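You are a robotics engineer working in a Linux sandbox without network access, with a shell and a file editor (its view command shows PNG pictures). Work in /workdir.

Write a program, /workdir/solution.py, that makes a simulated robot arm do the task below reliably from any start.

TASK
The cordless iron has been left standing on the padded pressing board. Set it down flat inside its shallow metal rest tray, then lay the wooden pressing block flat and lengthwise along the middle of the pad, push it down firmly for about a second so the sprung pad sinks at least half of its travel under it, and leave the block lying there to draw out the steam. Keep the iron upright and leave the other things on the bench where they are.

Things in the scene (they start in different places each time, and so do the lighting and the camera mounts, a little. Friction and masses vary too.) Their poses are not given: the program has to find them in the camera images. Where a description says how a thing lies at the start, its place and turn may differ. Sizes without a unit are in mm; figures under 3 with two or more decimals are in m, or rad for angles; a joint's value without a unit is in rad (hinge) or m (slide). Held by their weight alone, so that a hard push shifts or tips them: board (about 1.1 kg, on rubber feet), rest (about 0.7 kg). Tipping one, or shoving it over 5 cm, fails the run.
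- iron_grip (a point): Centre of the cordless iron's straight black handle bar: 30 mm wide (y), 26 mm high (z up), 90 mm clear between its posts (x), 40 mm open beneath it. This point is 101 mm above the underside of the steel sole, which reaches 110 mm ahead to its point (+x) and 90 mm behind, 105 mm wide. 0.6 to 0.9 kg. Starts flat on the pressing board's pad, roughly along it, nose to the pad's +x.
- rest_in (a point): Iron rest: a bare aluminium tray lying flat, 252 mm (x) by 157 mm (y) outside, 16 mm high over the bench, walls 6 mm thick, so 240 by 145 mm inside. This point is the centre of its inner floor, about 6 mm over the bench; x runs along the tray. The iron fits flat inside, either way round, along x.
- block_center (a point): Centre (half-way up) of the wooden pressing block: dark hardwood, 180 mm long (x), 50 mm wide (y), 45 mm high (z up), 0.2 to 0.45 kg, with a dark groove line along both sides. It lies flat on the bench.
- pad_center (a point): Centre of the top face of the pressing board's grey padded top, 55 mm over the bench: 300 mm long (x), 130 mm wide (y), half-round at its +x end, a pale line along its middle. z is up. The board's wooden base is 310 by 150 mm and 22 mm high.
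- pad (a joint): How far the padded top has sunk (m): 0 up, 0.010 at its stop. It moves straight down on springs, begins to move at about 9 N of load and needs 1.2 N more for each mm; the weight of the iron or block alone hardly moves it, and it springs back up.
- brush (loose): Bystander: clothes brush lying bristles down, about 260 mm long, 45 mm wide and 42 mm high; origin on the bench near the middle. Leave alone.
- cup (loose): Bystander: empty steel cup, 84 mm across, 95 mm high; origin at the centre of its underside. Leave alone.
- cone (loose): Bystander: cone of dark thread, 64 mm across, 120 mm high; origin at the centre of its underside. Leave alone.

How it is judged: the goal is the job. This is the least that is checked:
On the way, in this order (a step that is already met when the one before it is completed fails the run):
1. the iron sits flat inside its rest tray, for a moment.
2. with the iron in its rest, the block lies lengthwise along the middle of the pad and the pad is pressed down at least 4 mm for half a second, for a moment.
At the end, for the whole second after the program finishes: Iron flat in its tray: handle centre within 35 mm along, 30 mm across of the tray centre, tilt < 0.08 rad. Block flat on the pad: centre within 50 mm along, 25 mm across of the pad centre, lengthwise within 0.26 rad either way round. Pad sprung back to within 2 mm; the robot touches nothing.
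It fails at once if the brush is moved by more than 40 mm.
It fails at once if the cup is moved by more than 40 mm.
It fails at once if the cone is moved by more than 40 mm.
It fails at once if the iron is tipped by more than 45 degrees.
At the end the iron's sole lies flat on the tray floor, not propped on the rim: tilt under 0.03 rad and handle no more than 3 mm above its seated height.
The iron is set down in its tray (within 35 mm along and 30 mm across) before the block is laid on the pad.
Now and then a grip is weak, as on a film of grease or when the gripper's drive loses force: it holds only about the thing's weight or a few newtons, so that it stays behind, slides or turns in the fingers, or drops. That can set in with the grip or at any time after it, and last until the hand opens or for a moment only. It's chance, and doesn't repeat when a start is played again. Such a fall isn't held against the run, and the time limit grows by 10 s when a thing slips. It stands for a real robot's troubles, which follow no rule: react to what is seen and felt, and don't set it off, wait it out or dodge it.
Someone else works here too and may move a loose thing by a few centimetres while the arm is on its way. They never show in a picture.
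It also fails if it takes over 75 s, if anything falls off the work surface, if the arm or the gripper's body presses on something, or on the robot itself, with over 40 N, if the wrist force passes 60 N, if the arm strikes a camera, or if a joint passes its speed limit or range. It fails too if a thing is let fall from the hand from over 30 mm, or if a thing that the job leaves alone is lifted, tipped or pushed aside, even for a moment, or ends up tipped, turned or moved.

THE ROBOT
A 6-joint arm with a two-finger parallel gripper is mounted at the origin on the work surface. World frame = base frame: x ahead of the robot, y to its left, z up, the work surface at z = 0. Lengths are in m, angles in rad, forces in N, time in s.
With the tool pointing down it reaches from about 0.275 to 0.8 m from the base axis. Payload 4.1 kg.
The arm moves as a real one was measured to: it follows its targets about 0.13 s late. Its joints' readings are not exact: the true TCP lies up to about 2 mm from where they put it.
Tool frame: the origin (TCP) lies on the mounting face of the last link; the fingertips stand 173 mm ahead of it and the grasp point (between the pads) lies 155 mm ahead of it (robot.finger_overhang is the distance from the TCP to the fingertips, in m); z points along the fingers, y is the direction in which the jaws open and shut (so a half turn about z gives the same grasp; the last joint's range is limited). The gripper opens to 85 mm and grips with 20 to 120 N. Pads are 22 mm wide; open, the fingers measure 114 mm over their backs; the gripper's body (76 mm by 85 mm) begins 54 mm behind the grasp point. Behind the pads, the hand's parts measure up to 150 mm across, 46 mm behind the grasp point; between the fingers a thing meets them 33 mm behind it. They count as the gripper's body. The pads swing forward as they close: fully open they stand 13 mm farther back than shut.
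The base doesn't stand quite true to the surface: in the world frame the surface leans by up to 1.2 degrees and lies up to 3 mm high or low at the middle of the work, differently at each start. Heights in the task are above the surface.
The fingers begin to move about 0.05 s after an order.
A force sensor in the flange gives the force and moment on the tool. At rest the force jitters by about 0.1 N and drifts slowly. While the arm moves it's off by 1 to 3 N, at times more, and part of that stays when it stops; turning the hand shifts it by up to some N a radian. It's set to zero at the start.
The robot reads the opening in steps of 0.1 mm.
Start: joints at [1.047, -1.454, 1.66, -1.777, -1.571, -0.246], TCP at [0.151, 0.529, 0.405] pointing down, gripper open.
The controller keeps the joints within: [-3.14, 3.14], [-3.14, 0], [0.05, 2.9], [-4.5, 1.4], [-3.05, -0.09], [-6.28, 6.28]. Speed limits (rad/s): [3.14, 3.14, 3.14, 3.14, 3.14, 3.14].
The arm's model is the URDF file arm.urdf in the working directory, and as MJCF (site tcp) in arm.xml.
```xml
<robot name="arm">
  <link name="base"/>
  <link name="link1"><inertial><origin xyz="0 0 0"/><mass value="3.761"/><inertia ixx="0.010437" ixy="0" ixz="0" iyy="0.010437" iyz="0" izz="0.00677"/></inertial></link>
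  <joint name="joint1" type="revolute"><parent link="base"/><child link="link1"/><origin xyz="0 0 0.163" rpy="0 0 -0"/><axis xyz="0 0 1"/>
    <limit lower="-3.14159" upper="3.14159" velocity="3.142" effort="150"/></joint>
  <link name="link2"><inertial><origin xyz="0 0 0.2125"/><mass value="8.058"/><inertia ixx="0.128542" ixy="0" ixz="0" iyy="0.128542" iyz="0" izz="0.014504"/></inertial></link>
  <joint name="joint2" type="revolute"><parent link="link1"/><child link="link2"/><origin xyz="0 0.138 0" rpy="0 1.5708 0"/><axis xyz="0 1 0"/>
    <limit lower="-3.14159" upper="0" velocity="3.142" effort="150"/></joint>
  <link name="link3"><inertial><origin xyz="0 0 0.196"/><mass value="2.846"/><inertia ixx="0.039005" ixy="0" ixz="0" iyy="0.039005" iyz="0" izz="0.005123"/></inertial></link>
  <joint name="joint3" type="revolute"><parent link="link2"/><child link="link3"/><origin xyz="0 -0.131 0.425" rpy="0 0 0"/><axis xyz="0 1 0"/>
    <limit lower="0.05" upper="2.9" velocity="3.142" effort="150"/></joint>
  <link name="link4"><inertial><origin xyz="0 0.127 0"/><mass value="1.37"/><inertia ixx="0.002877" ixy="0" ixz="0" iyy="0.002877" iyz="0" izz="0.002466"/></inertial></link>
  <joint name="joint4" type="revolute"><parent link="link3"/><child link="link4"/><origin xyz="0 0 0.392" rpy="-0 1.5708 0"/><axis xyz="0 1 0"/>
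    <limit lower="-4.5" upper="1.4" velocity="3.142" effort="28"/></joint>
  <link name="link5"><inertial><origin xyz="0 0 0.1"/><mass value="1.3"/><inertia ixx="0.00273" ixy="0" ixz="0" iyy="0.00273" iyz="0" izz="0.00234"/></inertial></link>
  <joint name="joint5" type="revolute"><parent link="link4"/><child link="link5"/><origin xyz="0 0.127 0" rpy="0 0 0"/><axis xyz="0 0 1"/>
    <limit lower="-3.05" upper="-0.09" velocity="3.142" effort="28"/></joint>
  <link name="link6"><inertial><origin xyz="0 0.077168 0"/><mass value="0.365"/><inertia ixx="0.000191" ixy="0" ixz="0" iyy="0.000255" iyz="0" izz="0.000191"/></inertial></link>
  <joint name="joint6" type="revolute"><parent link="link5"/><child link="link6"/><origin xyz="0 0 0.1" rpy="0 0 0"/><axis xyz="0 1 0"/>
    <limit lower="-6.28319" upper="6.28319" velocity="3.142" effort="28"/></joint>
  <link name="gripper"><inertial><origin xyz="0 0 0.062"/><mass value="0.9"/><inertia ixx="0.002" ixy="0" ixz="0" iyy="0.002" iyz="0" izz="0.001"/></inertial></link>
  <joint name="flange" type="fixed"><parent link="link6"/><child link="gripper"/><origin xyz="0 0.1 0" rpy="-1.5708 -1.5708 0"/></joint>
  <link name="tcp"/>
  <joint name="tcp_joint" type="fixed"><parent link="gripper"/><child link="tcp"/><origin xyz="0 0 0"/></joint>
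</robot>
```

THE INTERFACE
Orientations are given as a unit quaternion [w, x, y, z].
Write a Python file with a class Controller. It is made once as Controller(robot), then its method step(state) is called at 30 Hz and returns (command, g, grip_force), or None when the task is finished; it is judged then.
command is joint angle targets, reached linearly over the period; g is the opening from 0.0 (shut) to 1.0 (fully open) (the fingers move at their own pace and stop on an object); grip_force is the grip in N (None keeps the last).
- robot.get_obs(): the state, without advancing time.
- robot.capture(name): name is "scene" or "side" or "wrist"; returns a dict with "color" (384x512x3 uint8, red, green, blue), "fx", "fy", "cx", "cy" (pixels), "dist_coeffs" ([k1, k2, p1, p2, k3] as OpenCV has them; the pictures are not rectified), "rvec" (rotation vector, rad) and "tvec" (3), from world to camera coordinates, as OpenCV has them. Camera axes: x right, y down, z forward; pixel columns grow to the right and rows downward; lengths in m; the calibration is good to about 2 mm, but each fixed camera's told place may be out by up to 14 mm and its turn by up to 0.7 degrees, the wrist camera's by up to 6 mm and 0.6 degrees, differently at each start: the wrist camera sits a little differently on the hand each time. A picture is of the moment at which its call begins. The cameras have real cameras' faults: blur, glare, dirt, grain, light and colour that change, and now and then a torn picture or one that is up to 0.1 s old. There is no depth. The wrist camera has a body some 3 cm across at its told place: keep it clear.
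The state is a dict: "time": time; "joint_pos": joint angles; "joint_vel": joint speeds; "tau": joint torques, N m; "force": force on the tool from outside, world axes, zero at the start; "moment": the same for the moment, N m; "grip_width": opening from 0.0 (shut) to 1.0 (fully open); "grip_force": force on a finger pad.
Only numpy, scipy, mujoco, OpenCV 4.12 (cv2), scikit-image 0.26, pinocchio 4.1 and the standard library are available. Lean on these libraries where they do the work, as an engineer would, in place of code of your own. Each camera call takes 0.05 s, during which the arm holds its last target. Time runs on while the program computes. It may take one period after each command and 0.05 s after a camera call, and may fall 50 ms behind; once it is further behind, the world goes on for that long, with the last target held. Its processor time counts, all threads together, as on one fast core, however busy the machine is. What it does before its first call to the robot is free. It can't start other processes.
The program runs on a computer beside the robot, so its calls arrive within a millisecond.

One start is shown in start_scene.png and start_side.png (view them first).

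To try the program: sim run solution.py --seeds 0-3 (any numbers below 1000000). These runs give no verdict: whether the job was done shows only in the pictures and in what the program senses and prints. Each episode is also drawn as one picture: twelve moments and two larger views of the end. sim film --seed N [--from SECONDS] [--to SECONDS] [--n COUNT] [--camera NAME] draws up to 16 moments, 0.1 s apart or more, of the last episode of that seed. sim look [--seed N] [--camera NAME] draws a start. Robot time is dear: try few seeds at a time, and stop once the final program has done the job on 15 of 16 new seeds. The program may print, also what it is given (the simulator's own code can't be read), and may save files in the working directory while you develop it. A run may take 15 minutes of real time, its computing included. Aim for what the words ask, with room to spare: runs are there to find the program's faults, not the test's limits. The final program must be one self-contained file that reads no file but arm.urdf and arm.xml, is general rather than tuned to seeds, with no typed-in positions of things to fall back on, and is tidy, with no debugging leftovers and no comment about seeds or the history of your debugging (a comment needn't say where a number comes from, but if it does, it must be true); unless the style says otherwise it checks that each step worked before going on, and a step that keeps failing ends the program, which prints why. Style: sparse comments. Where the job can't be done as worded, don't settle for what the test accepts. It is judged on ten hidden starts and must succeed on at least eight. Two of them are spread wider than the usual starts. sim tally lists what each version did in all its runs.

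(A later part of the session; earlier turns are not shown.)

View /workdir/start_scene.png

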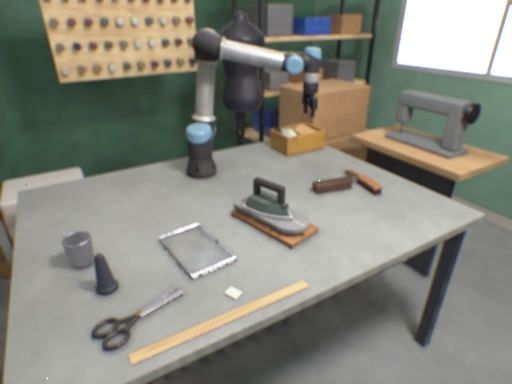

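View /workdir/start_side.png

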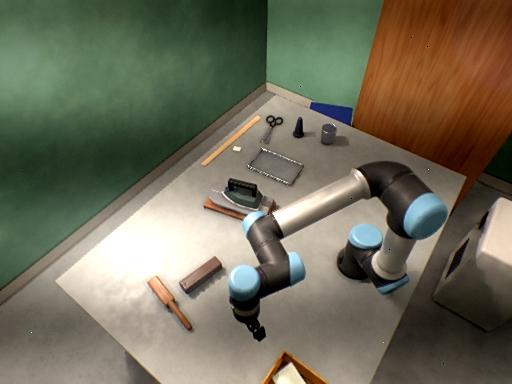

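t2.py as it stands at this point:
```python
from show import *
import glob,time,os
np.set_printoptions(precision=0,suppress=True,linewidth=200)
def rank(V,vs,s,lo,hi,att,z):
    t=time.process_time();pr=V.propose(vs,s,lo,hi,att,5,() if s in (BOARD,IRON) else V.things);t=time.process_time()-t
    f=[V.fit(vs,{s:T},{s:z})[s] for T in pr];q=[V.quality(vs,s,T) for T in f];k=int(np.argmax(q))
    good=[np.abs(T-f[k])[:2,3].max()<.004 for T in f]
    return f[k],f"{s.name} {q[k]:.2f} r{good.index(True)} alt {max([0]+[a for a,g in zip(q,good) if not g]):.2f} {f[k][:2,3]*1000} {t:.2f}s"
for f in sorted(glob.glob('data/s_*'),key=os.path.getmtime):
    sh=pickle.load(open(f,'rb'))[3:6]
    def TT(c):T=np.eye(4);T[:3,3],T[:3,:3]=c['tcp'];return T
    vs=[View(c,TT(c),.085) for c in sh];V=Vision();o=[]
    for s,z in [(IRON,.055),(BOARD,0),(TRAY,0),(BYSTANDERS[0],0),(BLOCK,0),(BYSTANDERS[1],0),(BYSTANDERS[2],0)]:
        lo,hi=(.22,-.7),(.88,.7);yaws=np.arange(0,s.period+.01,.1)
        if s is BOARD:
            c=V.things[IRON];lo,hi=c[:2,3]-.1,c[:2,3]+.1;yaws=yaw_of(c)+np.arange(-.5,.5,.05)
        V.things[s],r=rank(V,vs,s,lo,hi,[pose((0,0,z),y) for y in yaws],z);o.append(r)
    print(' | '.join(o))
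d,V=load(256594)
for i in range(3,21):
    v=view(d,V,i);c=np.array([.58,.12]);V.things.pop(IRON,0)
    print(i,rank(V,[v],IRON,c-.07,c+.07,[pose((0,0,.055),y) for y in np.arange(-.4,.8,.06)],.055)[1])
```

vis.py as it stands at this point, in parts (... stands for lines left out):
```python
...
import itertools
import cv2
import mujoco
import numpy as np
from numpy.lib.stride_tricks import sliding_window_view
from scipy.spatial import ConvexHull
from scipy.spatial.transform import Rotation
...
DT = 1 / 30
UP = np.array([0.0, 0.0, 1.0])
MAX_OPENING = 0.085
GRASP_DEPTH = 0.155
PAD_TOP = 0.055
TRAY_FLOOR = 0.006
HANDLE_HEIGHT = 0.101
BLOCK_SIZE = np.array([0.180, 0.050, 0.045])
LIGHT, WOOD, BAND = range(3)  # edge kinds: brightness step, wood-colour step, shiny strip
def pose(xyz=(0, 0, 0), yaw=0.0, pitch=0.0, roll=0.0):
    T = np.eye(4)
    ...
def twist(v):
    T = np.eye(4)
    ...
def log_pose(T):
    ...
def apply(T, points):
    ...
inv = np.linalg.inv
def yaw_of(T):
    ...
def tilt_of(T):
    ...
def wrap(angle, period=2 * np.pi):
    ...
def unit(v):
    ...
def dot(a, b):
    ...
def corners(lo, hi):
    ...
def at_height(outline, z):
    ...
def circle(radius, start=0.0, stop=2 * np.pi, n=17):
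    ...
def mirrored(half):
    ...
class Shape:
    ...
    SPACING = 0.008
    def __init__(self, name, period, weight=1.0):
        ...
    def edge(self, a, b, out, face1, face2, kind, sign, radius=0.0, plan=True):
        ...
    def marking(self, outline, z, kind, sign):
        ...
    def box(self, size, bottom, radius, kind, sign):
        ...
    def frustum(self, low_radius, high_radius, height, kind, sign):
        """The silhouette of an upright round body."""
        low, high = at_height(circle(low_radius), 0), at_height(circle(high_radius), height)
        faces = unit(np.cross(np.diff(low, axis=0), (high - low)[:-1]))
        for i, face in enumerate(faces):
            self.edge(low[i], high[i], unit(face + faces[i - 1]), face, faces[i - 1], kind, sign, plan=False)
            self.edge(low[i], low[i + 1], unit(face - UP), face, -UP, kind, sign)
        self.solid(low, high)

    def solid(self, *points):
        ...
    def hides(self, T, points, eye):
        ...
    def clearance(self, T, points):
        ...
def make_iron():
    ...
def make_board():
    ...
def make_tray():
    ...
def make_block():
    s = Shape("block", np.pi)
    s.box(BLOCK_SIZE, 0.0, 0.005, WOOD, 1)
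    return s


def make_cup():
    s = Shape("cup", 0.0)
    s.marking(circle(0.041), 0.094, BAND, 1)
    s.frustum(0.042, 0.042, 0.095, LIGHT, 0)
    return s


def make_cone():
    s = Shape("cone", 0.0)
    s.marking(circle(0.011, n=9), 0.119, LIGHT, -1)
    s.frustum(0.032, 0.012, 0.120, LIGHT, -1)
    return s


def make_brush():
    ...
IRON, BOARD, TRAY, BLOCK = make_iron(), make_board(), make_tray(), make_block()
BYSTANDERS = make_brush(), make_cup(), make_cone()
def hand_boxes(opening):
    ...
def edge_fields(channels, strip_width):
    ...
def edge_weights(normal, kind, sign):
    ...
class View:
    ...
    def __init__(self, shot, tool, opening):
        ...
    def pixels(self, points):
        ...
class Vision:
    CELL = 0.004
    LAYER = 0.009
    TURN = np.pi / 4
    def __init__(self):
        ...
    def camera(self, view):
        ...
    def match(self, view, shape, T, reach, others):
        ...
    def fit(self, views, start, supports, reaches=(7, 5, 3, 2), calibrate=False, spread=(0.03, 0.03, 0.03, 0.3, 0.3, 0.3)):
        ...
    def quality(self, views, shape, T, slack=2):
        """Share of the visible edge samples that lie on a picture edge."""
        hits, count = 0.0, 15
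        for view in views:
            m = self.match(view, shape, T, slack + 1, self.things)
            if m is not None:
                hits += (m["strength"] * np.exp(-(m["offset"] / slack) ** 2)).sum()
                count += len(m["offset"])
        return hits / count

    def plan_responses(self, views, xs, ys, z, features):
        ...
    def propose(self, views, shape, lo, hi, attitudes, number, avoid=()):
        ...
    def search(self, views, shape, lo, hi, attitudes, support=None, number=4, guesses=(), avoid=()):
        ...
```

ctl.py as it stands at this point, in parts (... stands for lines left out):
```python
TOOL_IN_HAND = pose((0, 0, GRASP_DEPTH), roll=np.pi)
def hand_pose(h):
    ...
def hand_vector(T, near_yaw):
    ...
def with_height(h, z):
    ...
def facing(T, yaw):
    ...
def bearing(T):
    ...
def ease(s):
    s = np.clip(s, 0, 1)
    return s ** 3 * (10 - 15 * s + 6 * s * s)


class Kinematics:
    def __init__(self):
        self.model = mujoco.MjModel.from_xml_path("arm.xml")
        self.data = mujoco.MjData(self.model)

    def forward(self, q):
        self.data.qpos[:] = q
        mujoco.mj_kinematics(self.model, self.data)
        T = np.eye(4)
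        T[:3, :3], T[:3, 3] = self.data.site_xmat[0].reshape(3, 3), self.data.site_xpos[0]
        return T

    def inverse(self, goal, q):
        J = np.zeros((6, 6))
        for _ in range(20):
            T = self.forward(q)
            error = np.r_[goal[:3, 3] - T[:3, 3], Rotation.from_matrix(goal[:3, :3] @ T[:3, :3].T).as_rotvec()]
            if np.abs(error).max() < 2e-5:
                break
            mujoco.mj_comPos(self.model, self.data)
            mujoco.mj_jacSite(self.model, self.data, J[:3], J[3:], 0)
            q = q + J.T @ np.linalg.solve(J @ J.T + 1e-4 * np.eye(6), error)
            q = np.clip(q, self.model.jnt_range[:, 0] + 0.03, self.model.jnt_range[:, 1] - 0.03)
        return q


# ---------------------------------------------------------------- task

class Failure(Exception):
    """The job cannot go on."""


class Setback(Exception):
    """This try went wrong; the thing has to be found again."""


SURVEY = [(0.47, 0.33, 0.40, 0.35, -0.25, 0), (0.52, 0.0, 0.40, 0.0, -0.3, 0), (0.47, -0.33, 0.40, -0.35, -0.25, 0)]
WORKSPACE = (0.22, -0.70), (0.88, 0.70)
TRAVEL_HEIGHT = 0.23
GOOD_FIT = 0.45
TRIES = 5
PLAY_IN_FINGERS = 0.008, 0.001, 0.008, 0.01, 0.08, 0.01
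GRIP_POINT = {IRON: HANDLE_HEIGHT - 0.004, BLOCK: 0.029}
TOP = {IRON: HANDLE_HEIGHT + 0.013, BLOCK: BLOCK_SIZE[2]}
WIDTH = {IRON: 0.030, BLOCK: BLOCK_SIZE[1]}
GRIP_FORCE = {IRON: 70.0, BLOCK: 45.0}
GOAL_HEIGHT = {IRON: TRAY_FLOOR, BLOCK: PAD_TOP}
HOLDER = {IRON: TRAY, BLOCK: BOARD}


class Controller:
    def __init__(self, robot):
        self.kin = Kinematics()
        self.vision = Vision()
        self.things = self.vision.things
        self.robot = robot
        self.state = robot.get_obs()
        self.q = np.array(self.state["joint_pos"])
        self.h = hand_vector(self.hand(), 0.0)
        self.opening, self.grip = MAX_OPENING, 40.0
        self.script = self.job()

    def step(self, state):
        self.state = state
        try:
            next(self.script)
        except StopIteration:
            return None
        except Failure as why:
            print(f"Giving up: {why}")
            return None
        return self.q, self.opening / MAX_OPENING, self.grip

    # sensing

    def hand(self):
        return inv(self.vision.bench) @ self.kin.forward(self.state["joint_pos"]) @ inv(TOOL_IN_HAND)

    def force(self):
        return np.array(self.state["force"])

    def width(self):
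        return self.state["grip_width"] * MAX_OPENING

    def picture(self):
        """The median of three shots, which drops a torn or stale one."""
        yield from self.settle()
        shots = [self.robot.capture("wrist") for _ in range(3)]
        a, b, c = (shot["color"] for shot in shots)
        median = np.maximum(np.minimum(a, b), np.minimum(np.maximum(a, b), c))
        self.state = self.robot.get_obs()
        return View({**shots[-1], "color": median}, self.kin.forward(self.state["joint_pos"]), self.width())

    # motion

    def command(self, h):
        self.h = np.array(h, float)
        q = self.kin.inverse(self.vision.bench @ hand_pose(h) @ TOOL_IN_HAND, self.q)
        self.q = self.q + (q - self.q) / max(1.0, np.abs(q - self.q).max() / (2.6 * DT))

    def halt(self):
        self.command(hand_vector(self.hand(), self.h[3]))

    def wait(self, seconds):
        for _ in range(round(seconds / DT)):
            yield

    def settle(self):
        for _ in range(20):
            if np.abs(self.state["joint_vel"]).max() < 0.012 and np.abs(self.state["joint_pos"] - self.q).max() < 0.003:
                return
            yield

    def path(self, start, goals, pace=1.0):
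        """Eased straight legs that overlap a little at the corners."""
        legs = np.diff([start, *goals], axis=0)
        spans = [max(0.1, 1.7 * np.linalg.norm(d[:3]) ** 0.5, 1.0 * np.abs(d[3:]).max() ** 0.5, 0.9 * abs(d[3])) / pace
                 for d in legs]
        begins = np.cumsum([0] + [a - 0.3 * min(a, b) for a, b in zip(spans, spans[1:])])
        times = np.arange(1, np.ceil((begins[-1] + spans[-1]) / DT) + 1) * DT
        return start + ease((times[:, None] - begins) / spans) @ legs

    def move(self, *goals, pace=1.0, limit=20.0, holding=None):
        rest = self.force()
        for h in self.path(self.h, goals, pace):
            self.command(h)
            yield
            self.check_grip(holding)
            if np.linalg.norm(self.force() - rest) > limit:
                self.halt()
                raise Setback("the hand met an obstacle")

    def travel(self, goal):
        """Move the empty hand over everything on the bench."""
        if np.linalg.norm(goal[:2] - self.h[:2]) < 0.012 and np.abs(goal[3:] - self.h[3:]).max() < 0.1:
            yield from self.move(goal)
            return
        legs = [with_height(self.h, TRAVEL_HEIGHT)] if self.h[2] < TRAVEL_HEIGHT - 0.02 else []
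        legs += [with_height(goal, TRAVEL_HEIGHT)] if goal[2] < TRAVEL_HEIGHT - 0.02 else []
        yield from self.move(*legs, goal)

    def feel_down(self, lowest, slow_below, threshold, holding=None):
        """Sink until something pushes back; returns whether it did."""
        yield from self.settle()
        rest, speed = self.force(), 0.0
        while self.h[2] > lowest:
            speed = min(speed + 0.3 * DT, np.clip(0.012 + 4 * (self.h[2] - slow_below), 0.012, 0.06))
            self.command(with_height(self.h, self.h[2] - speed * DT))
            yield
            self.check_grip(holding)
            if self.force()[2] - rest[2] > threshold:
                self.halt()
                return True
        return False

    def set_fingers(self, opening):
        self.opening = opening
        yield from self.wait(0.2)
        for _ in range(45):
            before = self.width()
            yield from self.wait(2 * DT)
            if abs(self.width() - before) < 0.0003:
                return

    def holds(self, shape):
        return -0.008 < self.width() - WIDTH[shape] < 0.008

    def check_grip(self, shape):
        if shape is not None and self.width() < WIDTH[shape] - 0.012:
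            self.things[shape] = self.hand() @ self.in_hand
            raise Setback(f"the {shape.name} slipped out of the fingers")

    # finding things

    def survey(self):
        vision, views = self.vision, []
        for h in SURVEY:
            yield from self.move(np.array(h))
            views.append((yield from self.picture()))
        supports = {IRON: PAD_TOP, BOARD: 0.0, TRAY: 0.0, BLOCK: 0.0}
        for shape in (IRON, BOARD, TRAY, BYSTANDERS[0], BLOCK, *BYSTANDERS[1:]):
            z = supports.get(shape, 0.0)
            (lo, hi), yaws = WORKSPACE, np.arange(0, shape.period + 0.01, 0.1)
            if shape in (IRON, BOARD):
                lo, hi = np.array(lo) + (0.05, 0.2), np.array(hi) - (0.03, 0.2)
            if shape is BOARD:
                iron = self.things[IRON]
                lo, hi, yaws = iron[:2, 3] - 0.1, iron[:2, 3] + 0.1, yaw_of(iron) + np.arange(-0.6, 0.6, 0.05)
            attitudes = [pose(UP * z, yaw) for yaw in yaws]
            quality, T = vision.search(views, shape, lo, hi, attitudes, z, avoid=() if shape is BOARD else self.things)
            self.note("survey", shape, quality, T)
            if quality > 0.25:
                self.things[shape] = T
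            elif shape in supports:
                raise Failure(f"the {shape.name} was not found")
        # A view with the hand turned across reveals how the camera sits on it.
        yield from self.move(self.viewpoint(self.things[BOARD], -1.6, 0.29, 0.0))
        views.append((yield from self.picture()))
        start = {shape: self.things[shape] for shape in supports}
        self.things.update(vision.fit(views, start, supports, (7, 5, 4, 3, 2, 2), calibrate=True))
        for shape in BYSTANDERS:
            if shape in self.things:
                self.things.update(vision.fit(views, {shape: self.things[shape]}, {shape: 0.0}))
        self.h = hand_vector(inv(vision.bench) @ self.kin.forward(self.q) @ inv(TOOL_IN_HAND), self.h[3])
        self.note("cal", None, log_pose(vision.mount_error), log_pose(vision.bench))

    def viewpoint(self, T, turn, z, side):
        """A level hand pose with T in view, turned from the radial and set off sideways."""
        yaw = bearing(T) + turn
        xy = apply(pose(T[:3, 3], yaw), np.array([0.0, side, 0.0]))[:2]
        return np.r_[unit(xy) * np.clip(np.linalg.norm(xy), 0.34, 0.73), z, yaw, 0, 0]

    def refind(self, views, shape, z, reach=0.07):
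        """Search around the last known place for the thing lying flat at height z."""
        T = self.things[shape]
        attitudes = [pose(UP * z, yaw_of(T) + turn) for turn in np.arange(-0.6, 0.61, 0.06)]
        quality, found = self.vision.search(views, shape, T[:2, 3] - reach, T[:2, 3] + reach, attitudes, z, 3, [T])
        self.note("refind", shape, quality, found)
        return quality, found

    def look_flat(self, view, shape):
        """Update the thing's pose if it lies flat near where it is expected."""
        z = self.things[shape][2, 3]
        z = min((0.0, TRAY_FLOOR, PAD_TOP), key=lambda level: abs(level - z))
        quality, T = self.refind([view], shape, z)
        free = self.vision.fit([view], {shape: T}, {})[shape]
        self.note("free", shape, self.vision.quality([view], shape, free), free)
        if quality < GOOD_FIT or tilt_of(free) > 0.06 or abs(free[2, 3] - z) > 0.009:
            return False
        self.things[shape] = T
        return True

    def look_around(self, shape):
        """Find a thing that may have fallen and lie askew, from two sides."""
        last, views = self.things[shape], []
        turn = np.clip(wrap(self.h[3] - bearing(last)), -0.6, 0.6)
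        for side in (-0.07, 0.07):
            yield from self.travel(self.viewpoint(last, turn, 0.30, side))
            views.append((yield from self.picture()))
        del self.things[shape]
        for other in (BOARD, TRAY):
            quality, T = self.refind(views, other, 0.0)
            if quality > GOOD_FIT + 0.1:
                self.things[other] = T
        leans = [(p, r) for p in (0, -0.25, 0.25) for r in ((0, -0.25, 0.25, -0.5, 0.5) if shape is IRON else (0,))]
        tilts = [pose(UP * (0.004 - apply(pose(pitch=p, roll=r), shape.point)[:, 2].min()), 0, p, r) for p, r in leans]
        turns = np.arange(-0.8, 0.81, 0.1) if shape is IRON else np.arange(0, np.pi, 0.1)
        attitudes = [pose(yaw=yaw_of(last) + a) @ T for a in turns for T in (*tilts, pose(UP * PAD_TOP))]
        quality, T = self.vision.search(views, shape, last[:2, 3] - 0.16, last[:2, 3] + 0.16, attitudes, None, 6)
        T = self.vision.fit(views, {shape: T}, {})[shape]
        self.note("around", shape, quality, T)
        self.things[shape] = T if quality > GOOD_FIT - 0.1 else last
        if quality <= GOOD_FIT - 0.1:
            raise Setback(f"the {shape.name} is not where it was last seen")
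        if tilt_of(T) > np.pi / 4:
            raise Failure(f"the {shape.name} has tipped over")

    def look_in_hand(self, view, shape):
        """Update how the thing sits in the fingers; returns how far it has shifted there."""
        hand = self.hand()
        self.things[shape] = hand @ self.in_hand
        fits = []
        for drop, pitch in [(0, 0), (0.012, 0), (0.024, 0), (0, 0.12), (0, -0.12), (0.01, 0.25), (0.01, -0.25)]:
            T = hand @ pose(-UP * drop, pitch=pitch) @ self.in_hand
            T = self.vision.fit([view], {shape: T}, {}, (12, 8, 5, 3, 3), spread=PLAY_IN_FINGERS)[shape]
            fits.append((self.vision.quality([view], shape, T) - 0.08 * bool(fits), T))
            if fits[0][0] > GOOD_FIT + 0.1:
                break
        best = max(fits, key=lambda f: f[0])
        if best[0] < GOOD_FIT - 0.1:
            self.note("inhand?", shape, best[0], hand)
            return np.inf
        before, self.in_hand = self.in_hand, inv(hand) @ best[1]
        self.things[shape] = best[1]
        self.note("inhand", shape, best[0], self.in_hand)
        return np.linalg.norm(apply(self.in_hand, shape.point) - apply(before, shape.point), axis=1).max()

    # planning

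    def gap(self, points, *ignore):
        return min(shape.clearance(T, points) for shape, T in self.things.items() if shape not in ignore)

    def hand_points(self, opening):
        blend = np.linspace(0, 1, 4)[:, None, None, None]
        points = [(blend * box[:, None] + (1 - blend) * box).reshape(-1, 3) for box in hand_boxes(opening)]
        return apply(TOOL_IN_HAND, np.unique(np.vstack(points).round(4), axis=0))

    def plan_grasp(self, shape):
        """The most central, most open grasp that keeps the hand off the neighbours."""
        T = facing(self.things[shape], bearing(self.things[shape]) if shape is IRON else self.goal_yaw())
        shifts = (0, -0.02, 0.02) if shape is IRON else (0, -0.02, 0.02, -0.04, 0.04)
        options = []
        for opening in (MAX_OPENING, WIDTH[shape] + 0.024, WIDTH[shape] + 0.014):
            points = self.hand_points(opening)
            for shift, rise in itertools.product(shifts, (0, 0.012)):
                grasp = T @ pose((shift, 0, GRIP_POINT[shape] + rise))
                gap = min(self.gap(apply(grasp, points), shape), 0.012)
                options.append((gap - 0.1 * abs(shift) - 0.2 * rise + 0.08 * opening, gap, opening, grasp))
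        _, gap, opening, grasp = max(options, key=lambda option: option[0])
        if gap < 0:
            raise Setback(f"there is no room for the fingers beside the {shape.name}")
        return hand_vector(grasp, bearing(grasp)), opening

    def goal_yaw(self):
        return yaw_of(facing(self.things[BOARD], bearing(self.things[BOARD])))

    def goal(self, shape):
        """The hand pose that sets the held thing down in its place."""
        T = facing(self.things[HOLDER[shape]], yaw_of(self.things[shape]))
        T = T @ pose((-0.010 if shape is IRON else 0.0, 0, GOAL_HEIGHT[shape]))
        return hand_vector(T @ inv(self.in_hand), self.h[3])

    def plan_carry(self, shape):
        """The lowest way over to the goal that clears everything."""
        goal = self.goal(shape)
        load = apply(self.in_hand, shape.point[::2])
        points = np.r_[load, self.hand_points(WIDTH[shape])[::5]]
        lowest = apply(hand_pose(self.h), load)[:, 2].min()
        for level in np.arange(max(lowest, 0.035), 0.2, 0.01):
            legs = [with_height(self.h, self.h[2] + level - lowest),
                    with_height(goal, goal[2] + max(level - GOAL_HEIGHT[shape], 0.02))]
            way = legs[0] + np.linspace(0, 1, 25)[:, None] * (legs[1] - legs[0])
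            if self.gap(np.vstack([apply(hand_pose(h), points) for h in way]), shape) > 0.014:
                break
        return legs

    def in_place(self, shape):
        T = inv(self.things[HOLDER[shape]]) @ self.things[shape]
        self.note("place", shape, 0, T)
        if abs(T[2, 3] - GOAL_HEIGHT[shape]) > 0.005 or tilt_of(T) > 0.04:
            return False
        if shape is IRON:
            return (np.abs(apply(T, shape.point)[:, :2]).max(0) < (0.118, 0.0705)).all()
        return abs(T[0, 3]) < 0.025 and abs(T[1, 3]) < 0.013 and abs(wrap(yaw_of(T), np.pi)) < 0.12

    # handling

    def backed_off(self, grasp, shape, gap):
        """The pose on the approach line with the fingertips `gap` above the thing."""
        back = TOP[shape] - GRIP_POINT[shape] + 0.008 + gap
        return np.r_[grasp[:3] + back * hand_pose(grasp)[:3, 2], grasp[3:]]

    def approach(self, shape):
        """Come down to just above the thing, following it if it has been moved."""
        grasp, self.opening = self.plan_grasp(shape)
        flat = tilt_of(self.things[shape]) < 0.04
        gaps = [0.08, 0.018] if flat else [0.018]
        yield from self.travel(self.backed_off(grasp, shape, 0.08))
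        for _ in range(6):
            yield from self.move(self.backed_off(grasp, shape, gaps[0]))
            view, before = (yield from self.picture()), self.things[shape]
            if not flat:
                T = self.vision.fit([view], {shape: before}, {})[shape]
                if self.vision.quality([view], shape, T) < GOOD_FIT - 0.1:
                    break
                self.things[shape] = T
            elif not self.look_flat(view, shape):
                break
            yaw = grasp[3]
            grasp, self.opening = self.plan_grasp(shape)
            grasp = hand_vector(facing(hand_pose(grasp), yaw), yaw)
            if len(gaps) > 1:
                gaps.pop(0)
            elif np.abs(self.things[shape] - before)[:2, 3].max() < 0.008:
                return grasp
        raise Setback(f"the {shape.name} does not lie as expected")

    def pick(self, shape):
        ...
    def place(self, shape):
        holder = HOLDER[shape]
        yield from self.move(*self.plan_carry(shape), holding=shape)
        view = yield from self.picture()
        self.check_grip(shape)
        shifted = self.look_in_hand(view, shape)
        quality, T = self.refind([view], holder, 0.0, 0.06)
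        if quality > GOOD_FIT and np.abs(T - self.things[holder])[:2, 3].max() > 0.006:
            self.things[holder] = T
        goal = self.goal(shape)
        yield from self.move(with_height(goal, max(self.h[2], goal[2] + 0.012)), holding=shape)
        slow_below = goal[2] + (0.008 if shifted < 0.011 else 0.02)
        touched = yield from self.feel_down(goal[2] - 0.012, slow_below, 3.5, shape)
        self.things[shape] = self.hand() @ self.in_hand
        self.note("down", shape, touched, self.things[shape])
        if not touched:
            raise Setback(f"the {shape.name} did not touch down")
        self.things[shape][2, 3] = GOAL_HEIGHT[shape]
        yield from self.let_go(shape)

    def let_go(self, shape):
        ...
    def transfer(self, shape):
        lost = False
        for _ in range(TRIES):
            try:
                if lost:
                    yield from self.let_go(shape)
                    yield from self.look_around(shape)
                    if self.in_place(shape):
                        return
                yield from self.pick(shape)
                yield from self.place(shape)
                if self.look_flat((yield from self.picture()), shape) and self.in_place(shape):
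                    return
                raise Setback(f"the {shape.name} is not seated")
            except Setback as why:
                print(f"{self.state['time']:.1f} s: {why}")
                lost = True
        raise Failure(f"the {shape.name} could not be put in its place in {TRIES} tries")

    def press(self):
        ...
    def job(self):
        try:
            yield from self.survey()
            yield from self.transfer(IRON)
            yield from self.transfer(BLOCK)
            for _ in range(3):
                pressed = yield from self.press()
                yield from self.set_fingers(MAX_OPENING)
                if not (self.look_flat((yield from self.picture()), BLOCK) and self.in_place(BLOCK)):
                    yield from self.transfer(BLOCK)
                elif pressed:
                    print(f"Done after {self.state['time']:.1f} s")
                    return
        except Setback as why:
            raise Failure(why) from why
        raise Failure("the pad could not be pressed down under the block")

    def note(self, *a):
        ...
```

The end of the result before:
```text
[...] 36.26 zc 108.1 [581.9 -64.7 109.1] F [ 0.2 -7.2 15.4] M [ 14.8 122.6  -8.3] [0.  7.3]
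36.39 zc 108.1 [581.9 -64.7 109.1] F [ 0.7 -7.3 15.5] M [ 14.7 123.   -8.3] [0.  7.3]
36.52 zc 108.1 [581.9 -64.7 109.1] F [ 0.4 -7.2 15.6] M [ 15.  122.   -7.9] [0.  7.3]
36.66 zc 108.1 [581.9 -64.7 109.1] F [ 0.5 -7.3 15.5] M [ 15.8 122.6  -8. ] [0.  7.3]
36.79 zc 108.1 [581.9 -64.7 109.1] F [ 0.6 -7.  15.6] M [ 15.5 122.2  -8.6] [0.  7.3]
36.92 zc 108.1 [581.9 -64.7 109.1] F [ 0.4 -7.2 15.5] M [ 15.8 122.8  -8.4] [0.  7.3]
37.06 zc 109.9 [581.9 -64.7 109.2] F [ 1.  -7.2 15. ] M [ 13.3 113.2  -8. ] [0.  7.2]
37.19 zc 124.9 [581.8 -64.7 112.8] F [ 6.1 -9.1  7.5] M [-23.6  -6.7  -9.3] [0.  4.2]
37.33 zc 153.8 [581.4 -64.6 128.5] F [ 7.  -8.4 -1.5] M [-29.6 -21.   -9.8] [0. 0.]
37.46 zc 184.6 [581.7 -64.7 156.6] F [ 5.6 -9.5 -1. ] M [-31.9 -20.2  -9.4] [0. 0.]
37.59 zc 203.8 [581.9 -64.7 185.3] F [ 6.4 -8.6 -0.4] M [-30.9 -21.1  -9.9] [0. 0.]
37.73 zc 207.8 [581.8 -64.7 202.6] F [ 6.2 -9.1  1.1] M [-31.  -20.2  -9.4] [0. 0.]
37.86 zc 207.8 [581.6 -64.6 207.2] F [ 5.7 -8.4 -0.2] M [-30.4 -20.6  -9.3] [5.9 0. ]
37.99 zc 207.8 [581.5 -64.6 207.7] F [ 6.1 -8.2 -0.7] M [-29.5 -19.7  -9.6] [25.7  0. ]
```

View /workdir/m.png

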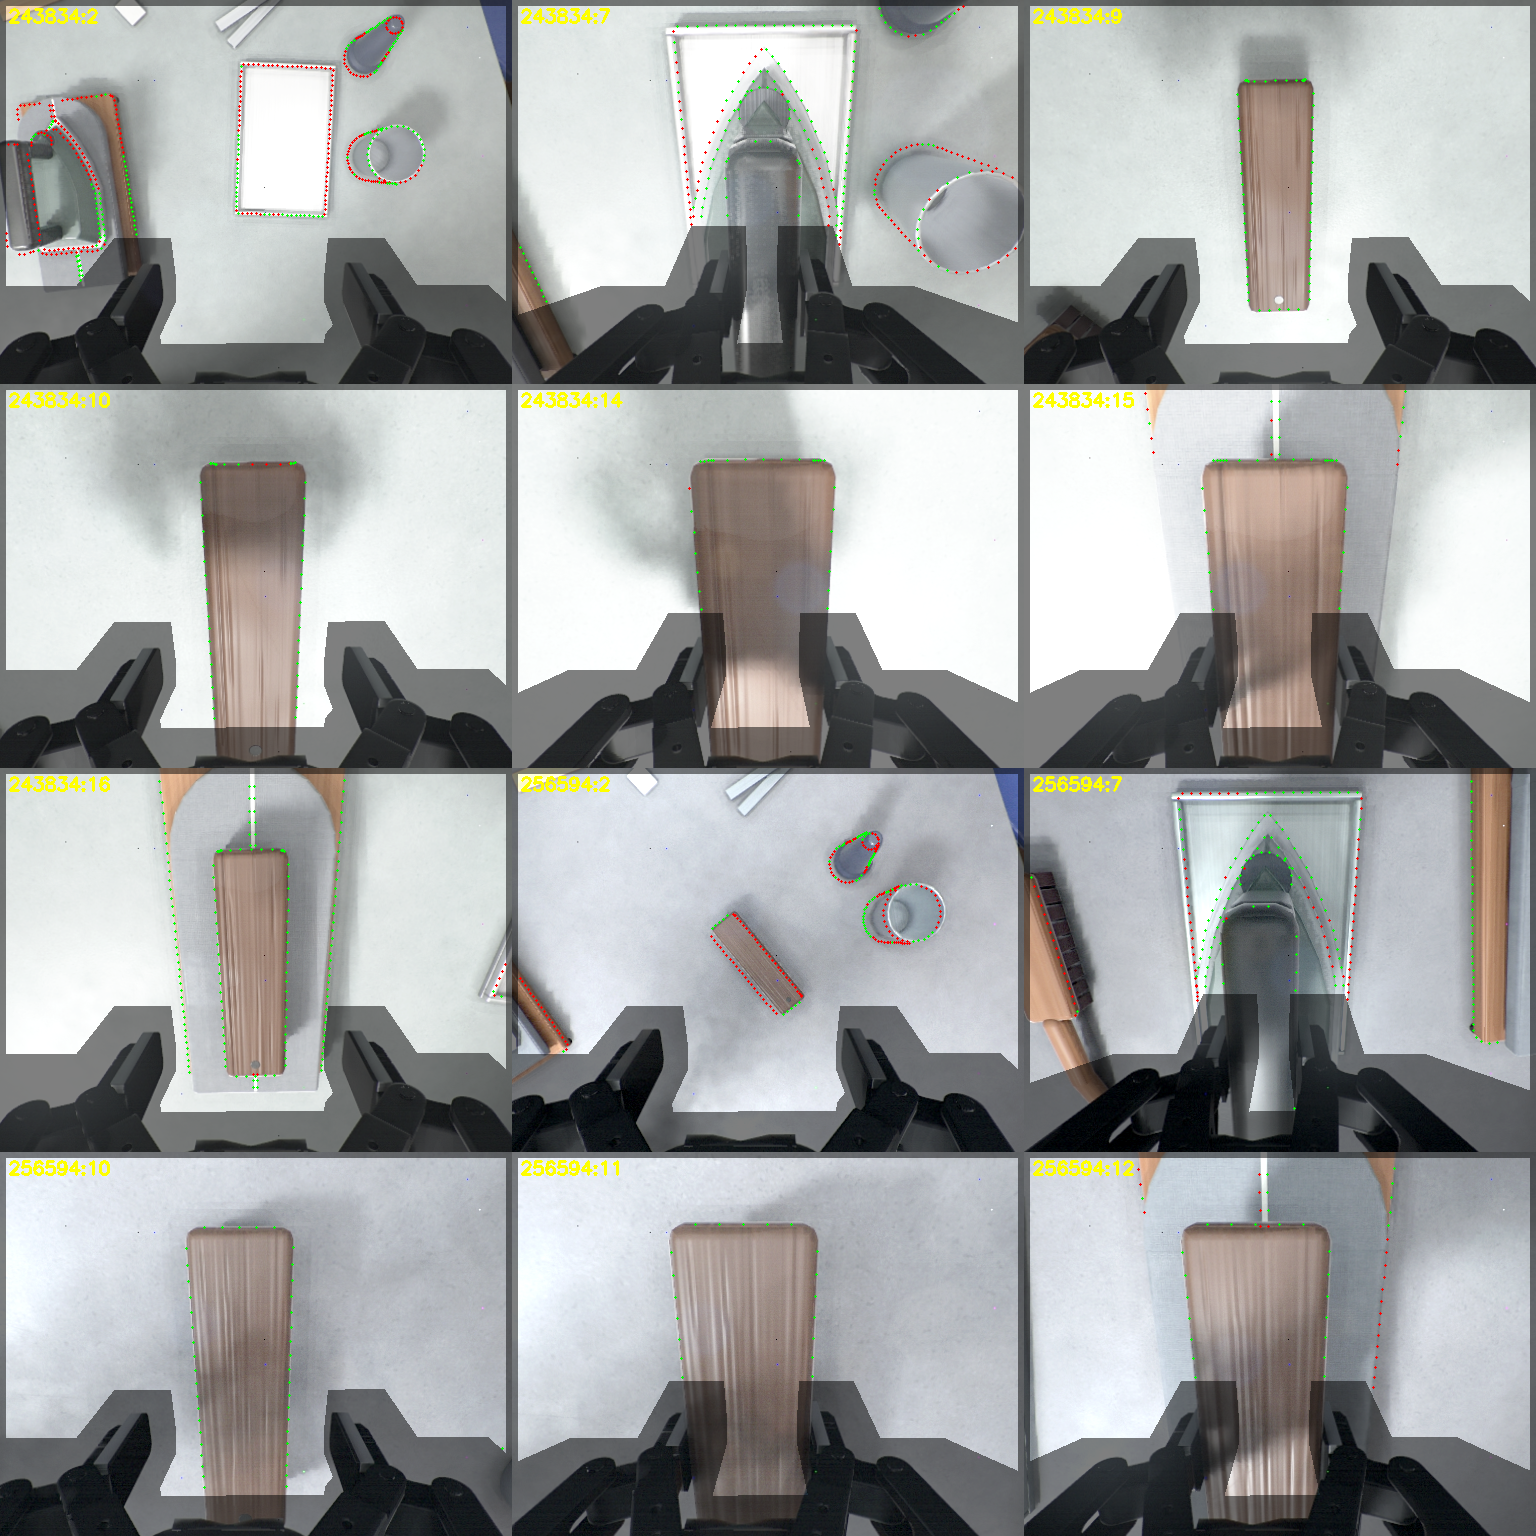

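```bash
cd /workdir; python - <<'E'
s=open('vis.py').read()
s=s.replace("self.edge(low[i], low[i + 1], unit(face - UP), face, -UP, kind, sign)","self.edge(low[i], low[i + 1], unit(face - UP), face, -UP, kind, sign, plan=sign != 0)")
s=s.replace("s.frustum(0.042, 0.042, 0.095, LIGHT, 0)","s.frustum(0.036, 0.042, 0.095, LIGHT, 0)")
s=s.replace("circle(0.011, n=9), 0.119","circle(0.009, n=9), 0.119").replace("s.frustum(0.032, 0.012,","s.frustum(0.031, 0.010,")
s=s.replace("s.box(BLOCK_SIZE, 0.0, 0.005, WOOD, 1)","s.box(BLOCK_SIZE - (0.0006, 0.0006, 0), 0.0, 0.006, WOOD, 1)")
s=s.replace("hits, count = 0.0, 15","hits, count = 0.0, 10")
open('vis.py','w').write(s)
s=open('ctl.py').read()
s=s.replace('''    def look_flat(self, view, shape):
        """Update the thing's pose if it lies flat near where it is expected."""
        z = self.things[shape][2, 3]
        z = min((0.0, TRAY_FLOOR, PAD_TOP), key=lambda level: abs(level - z))
        quality, T = self.refind([view], shape, z)
        free = self.vision.fit([view], {shape: T}, {})[shape]
        self.note("free", shape, self.vision.quality([view], shape, free), free)
        if quality < GOOD_FIT or tilt_of(free) > 0.06 or abs(free[2, 3] - z) > 0.009:
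            return False
''','''    def follow(self, views, shape):
        """Update a thing on the bench only if the pictures clearly show it somewhere else."""
        stayed = self.vision.fit(views, {shape: self.things[shape]}, {shape: 0.0})[shape]
        staying = self.vision.quality(views, shape, stayed)
        self.note("stayed", shape, staying, stayed)
        if staying < 0.6:
            moving, moved = self.refind(views, shape, 0.0, 0.06)
            if moving > max(0.5, staying + 0.15):
                self.things[shape] = moved
        elif np.abs(stayed - self.things[shape])[:2, 3].max() > 0.004:
            self.things[shape] = stayed

    def level_under(self, T):
        for holder, size, z in ((BOARD, (0.15, 0.065), PAD_TOP), (TRAY, (0.12, 0.072), TRAY_FLOOR)):
            if (np.abs(apply(inv(self.things[holder]), T[:3, 3])[:2]) < size).all():
                return z
        return 0.0

    def lies_flat(self, shape, T):
        roll_limit = 0.06 if shape is IRON else 0.15  # the block's narrow top hardly shows its roll
        return abs(T[2, 0]) < 0.055 and abs(T[2, 1]) < roll_limit and abs(T[2, 3] - self.level_under(T)) < 0.009

    def look_flat(self, view, shape):
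        """Update the thing's pose if it lies flat near where it is expected."""
        quality, T = self.refind([view], shape, self.level_under(self.things[shape]))
        free = self.vision.fit([view], {shape: T}, {})[shape]
        self.note("free", shape, self.vision.quality([view], shape, free), free)
        if quality < GOOD_FIT or not self.lies_flat(shape, free):
            return False
''')
s=s.replace('''            quality, T = self.refind(views, other, 0.0)
            if quality > GOOD_FIT + 0.1:
                self.things[other] = T
''','''            self.follow(views, other)
''')
s=s.replace('''        self.note("around", shape, quality, T)
''','''        self.note("around", shape, quality, T)
        if self.lies_flat(shape, T):
            flat = self.vision.fit(views, {shape: T}, {shape: self.level_under(T)})[shape]
            if self.vision.quality(views, shape, flat) > quality - 0.1:
                T = flat
''')
s=s.replace('''        quality, T = self.refind([view], holder, 0.0, 0.06)
        if quality > GOOD_FIT and np.abs(T - self.things[holder])[:2, 3].max() > 0.006:
            self.things[holder] = T
''','''        self.follow([view], HOLDER[shape])
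''').replace("        holder = HOLDER[shape]\n","")
s=s.replace("yield from self.move(*self.plan_carry(shape), holding=shape)","yield from self.move(*self.plan_carry(shape), pace=0.65, holding=shape)")
s=s.replace("if self.look_flat((yield from self.picture()), shape) and self.in_place(shape):","if (yield from self.seated(shape)):")
s=s.replace("if not (self.look_flat((yield from self.picture()), BLOCK) and self.in_place(BLOCK)):","if not (yield from self.seated(BLOCK)):")
s=s.replace('''    # handling
''','''    def seated(self, shape):
        view = yield from self.picture()
        found = self.look_flat(view, shape)
        self.follow([view], HOLDER[shape])
        return found and self.in_place(shape)

    # handling
''')
s=s.replace('''            yaw = grasp[3]
''','''            for other in BYSTANDERS:
                if other in self.things and other.clearance(self.things[other], before[None, :3, 3]) < 0.13:
                    self.follow([view], other)
            yaw = grasp[3]
''')
open('ctl.py','w').write(s)
E
OMP_NUM_THREADS=1 python t2.py | head -8 | cut -d'|' -f5-
cat vis.py ctl.py hook.py > dev.py; sim run dev.py --seeds 2-7 > o1.txt; grep -E "^seed|peaks|tag| s: |Giving|Done|inhand|down|press|around|Error|cal " o1.txt
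```

```text
 block 0.67 r0 alt 0.65 [451. 344.] 0.09s | cup 0.56 r0 alt 0.41 [ 468. -543.] 0.04s | cone 0.68 r0 alt 0.46 [ 631. -584.] 0.10s
 block 0.84 r0 alt 0.66 [ 481. -319.] 0.10s | cup 0.59 r0 alt 0.20 [ 476. -555.] 0.04s | cone 0.61 r0 alt 0.37 [ 587. -524.] 0.10s
 block 0.83 r0 alt 0.58 [566. 258.] 0.09s | cup 0.60 r0 alt 0.20 [ 474. -613.] 0.04s | cone 0.60 r0 alt 0.24 [ 549. -524.] 0.10s
 block 0.59 r0 alt 0.36 [561. 379.] 0.09s | cup 0.55 r0 alt 0.32 [ 418. -539.] 0.04s | cone 0.67 r0 alt 0.37 [ 586. -574.] 0.10s
 block 0.86 r0 alt 0.63 [ 483. -382.] 0.09s | cup 0.63 r0 alt 0.15 [ 470. -596.] 0.04s | cone 0.58 r0 alt 0.39 [ 604. -588.] 0.10s
 block 0.84 r0 alt 0.68 [523. 308.] 0.09s | cup 0.52 r0 alt 0.15 [ 478. -556.] 0.04s | cone 0.71 r0 alt 0.35 [ 570. -600.] 0.10s
 block 0.78 r0 alt 0.60 [ 546. -421.] 0.09s | cup 0.53 r0 alt 0.41 [ 455. -549.] 0.04s | cone 0.60 r0 alt 0.48 [ 605. -559.] 0.10s
 block 0.74 r0 alt 0.58 [588. 421.] 0.09s | cup 0.63 r2 alt 0.19 [ 481. -623.] 0.04s | cone 0.58 r0 alt 0.34 [ 560. -549.] 0.10s
seed 2: ran (45.49 s, 1.61 s of it while the program computed)
  peaks (forces smoothed over 0.04 s; joint_speed as a share of its limit): {'wrist_N': 16.83, 'joint_speed': 0.82}; upsets: ['rest was moved 19 mm at 12.2 s']
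    tag 233057
    6.3 v3 cal [-1.5 -3.1 -1.8  1.5 -0.5 -3.3] [ 0.   0.  -4.6 10.1 -6.9 -0. ]
    11.4 v6 inhand iron 0.698 [ -0.    1.  -97.9  -1.6  -4.1  -4.9]
    13.0 v7 inhand iron 0.560 [ -0.5   0.8 -94.6  -0.2   5.3  -2.1]
    15.4 v7 down iron 1.000 [ 498.8 -232.6    8.2 -270.9    1.    -0. ]
    16.7 s: the iron is not seated
    19.5 v10 around iron 0.735 [ 500.  -232.7    5.1 -274.3   -3.1    6.1]
    24.2 v13 inhand iron 0.636 [ -0.1   1.  -96.3   0.8  -4.7  -0.5]
    25.1 v14 inhand iron 0.545 [ -0.1   0.7 -97.8   3.3  -2.2  -2.1]
    26.8 v14 down iron 1.000 [ 516.2 -243.4    5.6 -269.5    1.2    0.4]
    33.6 v18 inhand block 0.691 [    0.      0.7   -28.  -3137.8     4.6     2.7]
    35.8 v19 inhand block 0.713 [    0.1     0.8   -27.4 -3139.6     6.      3. ]
    37.1 v19 down block 1.000 [ 585.   -39.4   56.4 2938.6   -0.     0.6]
    42.5 v20 press [7.9 0.1] [15.1 15.7]
    Done after 44.2 s
seed 3: ran (34.84 s, 0.94 s of it while the program computed)
  peaks (forces smoothed over 0.04 s; joint_speed as a share of its limit): {'wrist_N': 16.0, 'joint_speed': 0.82}; upsets: ['rest was moved 25 mm at 8.8 s']
    tag 229905
    6.3 v3 cal [-1.2  1.9 -0.7  5.9  7.3  4. ] [ -0.   -0.   -9.4   4.2 -19.5   0. ]
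    11.7 v6 inhand iron 0.722 [  0.2   0.5 -97.4  -2.5 -10.1  -3.6]
    13.3 v7 inhand iron 0.582 [ -0.2   0.4 -98.3  -3.   -8.   -5.3]
    16.0 v7 down iron 1.000 [ 494.5 -263.3    5.4   16.5    1.1    1.1]
    22.6 v11 inhand block 0.652 [   -0.1     0.5   -28.6 -3140.3    -2.5     2.6]
    24.7 v12 inhand block 0.652 [   -0.3     0.5   -28.  -3140.4    -6.2     2.5]
    26.2 v12 down block 1.000 [  569.1   -71.7    55.9 -3100.4     0.1     0.9]
    31.9 v13 press [ 7.9 -2.8] [15.5 16.1]
    Done after 33.5 s
seed 4: ran (34.23 s, 0.99 s of it while the program computed)
  peaks (forces smoothed over 0.04 s; joint_speed as a share of its limit): {'wrist_N': 15.61, 'joint_speed': 0.82}
    tag 239088
    6.2 v3 cal [ 0.2  0.8  0.1 -0.6  0.7  6.6] [-0.   0.   3.2 -0.2  9.5  0. ]
    11.2 v6 inhand iron 0.743 [  0.2   0.2 -97.6   0.1  -1.2  -1.8]
    13.0 v7 inhand iron 0.650 [  0.4   0.3 -98.3  -0.2  -4.6  -0.9]
    15.6 v7 down iron 1.000 [584.4 271.    3.9  -9.9   1.5   0.7]
    22.4 v11 inhand block 0.650 [  0.2   0.5 -29.3  -0.5  -0.1  -0.6]
    24.7 v12 inhand block 0.651 [  0.2   0.5 -28.6  -1.   -0.8  -0.4]
    26.2 v12 down block 1.000 [ 701.     1.3   54.  -207.6    0.9    1.2]
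    31.3 v13 press [7.6 4.2] [14.4 15. ]
    Done after 32.9 s
seed 5: ran (34.05 s, 0.98 s of it while the program computed)
  peaks (forces smoothed over 0.04 s; joint_speed as a share of its limit): {'wrist_N': 15.4, 'joint_speed': 0.82}
    tag 238043
    6.3 v3 cal [-1.5  4.2 -0.3 -0.9  1.3 -3.5] [-0.   0.  -1.6 15.1  1.1 -0. ]
    11.3 v6 inhand iron 0.762 [  0.    0.5 -96.6  -2.   -1.3  -0.6]
    13.3 v7 inhand iron 0.676 [  0.1   0.3 -96.   -0.6  -1.2  -1.4]
    15.5 v7 down iron 1.000 [ 395.4 -253.7    6.7 -210.2    1.5    0.9]
    22.2 v11 inhand block 0.633 [    0.      0.2   -28.7 -3141.6    -1.7     1.3]
    24.3 v12 inhand block 0.637 [  -0.1    0.3  -28.7 3140.    -5.     1.6]
    25.8 v12 down block 1.000 [ 546.2  102.6   55.1 3036.    -0.8    0.2]
    31.1 v13 press [8.  1.6] [15.1 15.6]
    Done after 32.8 s
seed 6: ran (34.48 s, 0.94 s of it while the program computed)
  peaks (forces smoothed over 0.04 s; joint_speed as a share of its limit): {'wrist_N': 15.77, 'joint_speed': 0.82}
    tag 248279
    6.2 v3 cal [-1.  -0.   1.4  3.7  2.2  4.3] [-0.   0.   7.7  4.2  6.6 -0. ]
    11.2 v6 inhand iron 0.676 [ -0.1  -0.3 -97.2  -0.8   2.9   0.9]
    13.4 v7 inhand iron 0.633 [  0.1  -0.4 -96.4   0.5   1.9   0.9]
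    15.5 v7 down iron 1.000 [ 530.7 -337.2    7.2  285.2    0.7    0.7]
    22.4 v11 inhand block 0.675 [  1.2  -0.1 -32.1  -2.5 -37.2   0.8]
    24.5 v12 inhand block 0.665 [  1.1  -0.2 -31.4  -2.8 -36.4   1.4]
    25.8 v12 down block 1.000 [578.5  99.8  55.6 -62.4   1.2  -0.5]
    31.5 v13 press [ 7.9 -2.7] [14.6 15.2]
    Done after 33.2 s
seed 7: ran (35.0 s, 1.23 s of it while the program computed)
  peaks (forces smoothed over 0.04 s; joint_speed as a share of its limit): {'wrist_N': 16.1, 'joint_speed': 0.82}
    tag 247115
    6.4 v3 cal [ 2.1  0.2  0.2  5.6 -1.4  7.2] [-0.  -0.  -1.9 16.5 -8.8  0. ]
    11.5 v6 inhand iron 0.828 [ -0.1   0.3 -95.5  -0.5  -0.7   0.7]
    13.5 v7 inhand iron 0.693 [ -0.4   0.2 -93.7  -2.6   4.4   0.9]
    15.6 v7 down iron 1.000 [ 600.8  346.1    9.5 -175.5    1.    -0. ]
    22.7 v11 inhand block 0.721 [    1.      0.4   -31.2 -3140.9    35.9     2.1]
    25.1 v12 inhand block 0.691 [    1.4     0.3   -31.1 -3140.8    41.4     2.6]
    26.5 v12 down block 1.000 [ 503.7    5.2   56.2 3005.1   -0.6    0.1]
    32.0 v13 press [ 8.2 -0.8] [14.6 15.2]
    Done after 33.7 s
seed 2 drawn, picture: /workdir/pics/film_22_2.png
seed 3 drawn, picture: /workdir/pics/film_22_3.png
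seed 4 drawn, picture: /workdir/pics/film_22_4.png
seed 5 drawn, picture: /workdir/pics/film_22_5.png
seed 6 drawn, picture: /workdir/pics/film_22_6.png
seed 7 drawn, picture: /workdir/pics/film_22_7.png
Traceback (most recent call last):
  File "/workdir/t2.py", line 21, in <module>
    v=view(d,V,i);c=np.array([.58,.12]);V.things.pop(IRON,0)
  File "/workdir/show.py", line 9, in view
    s=d['shots'][i];V.things={SH[k]:v for k,v in s.get('things',{}).items()};return View(s['shot'],s['tool'],s['opening'])
      ~~~~~~~~~~^^^
IndexError: list index out of range
```

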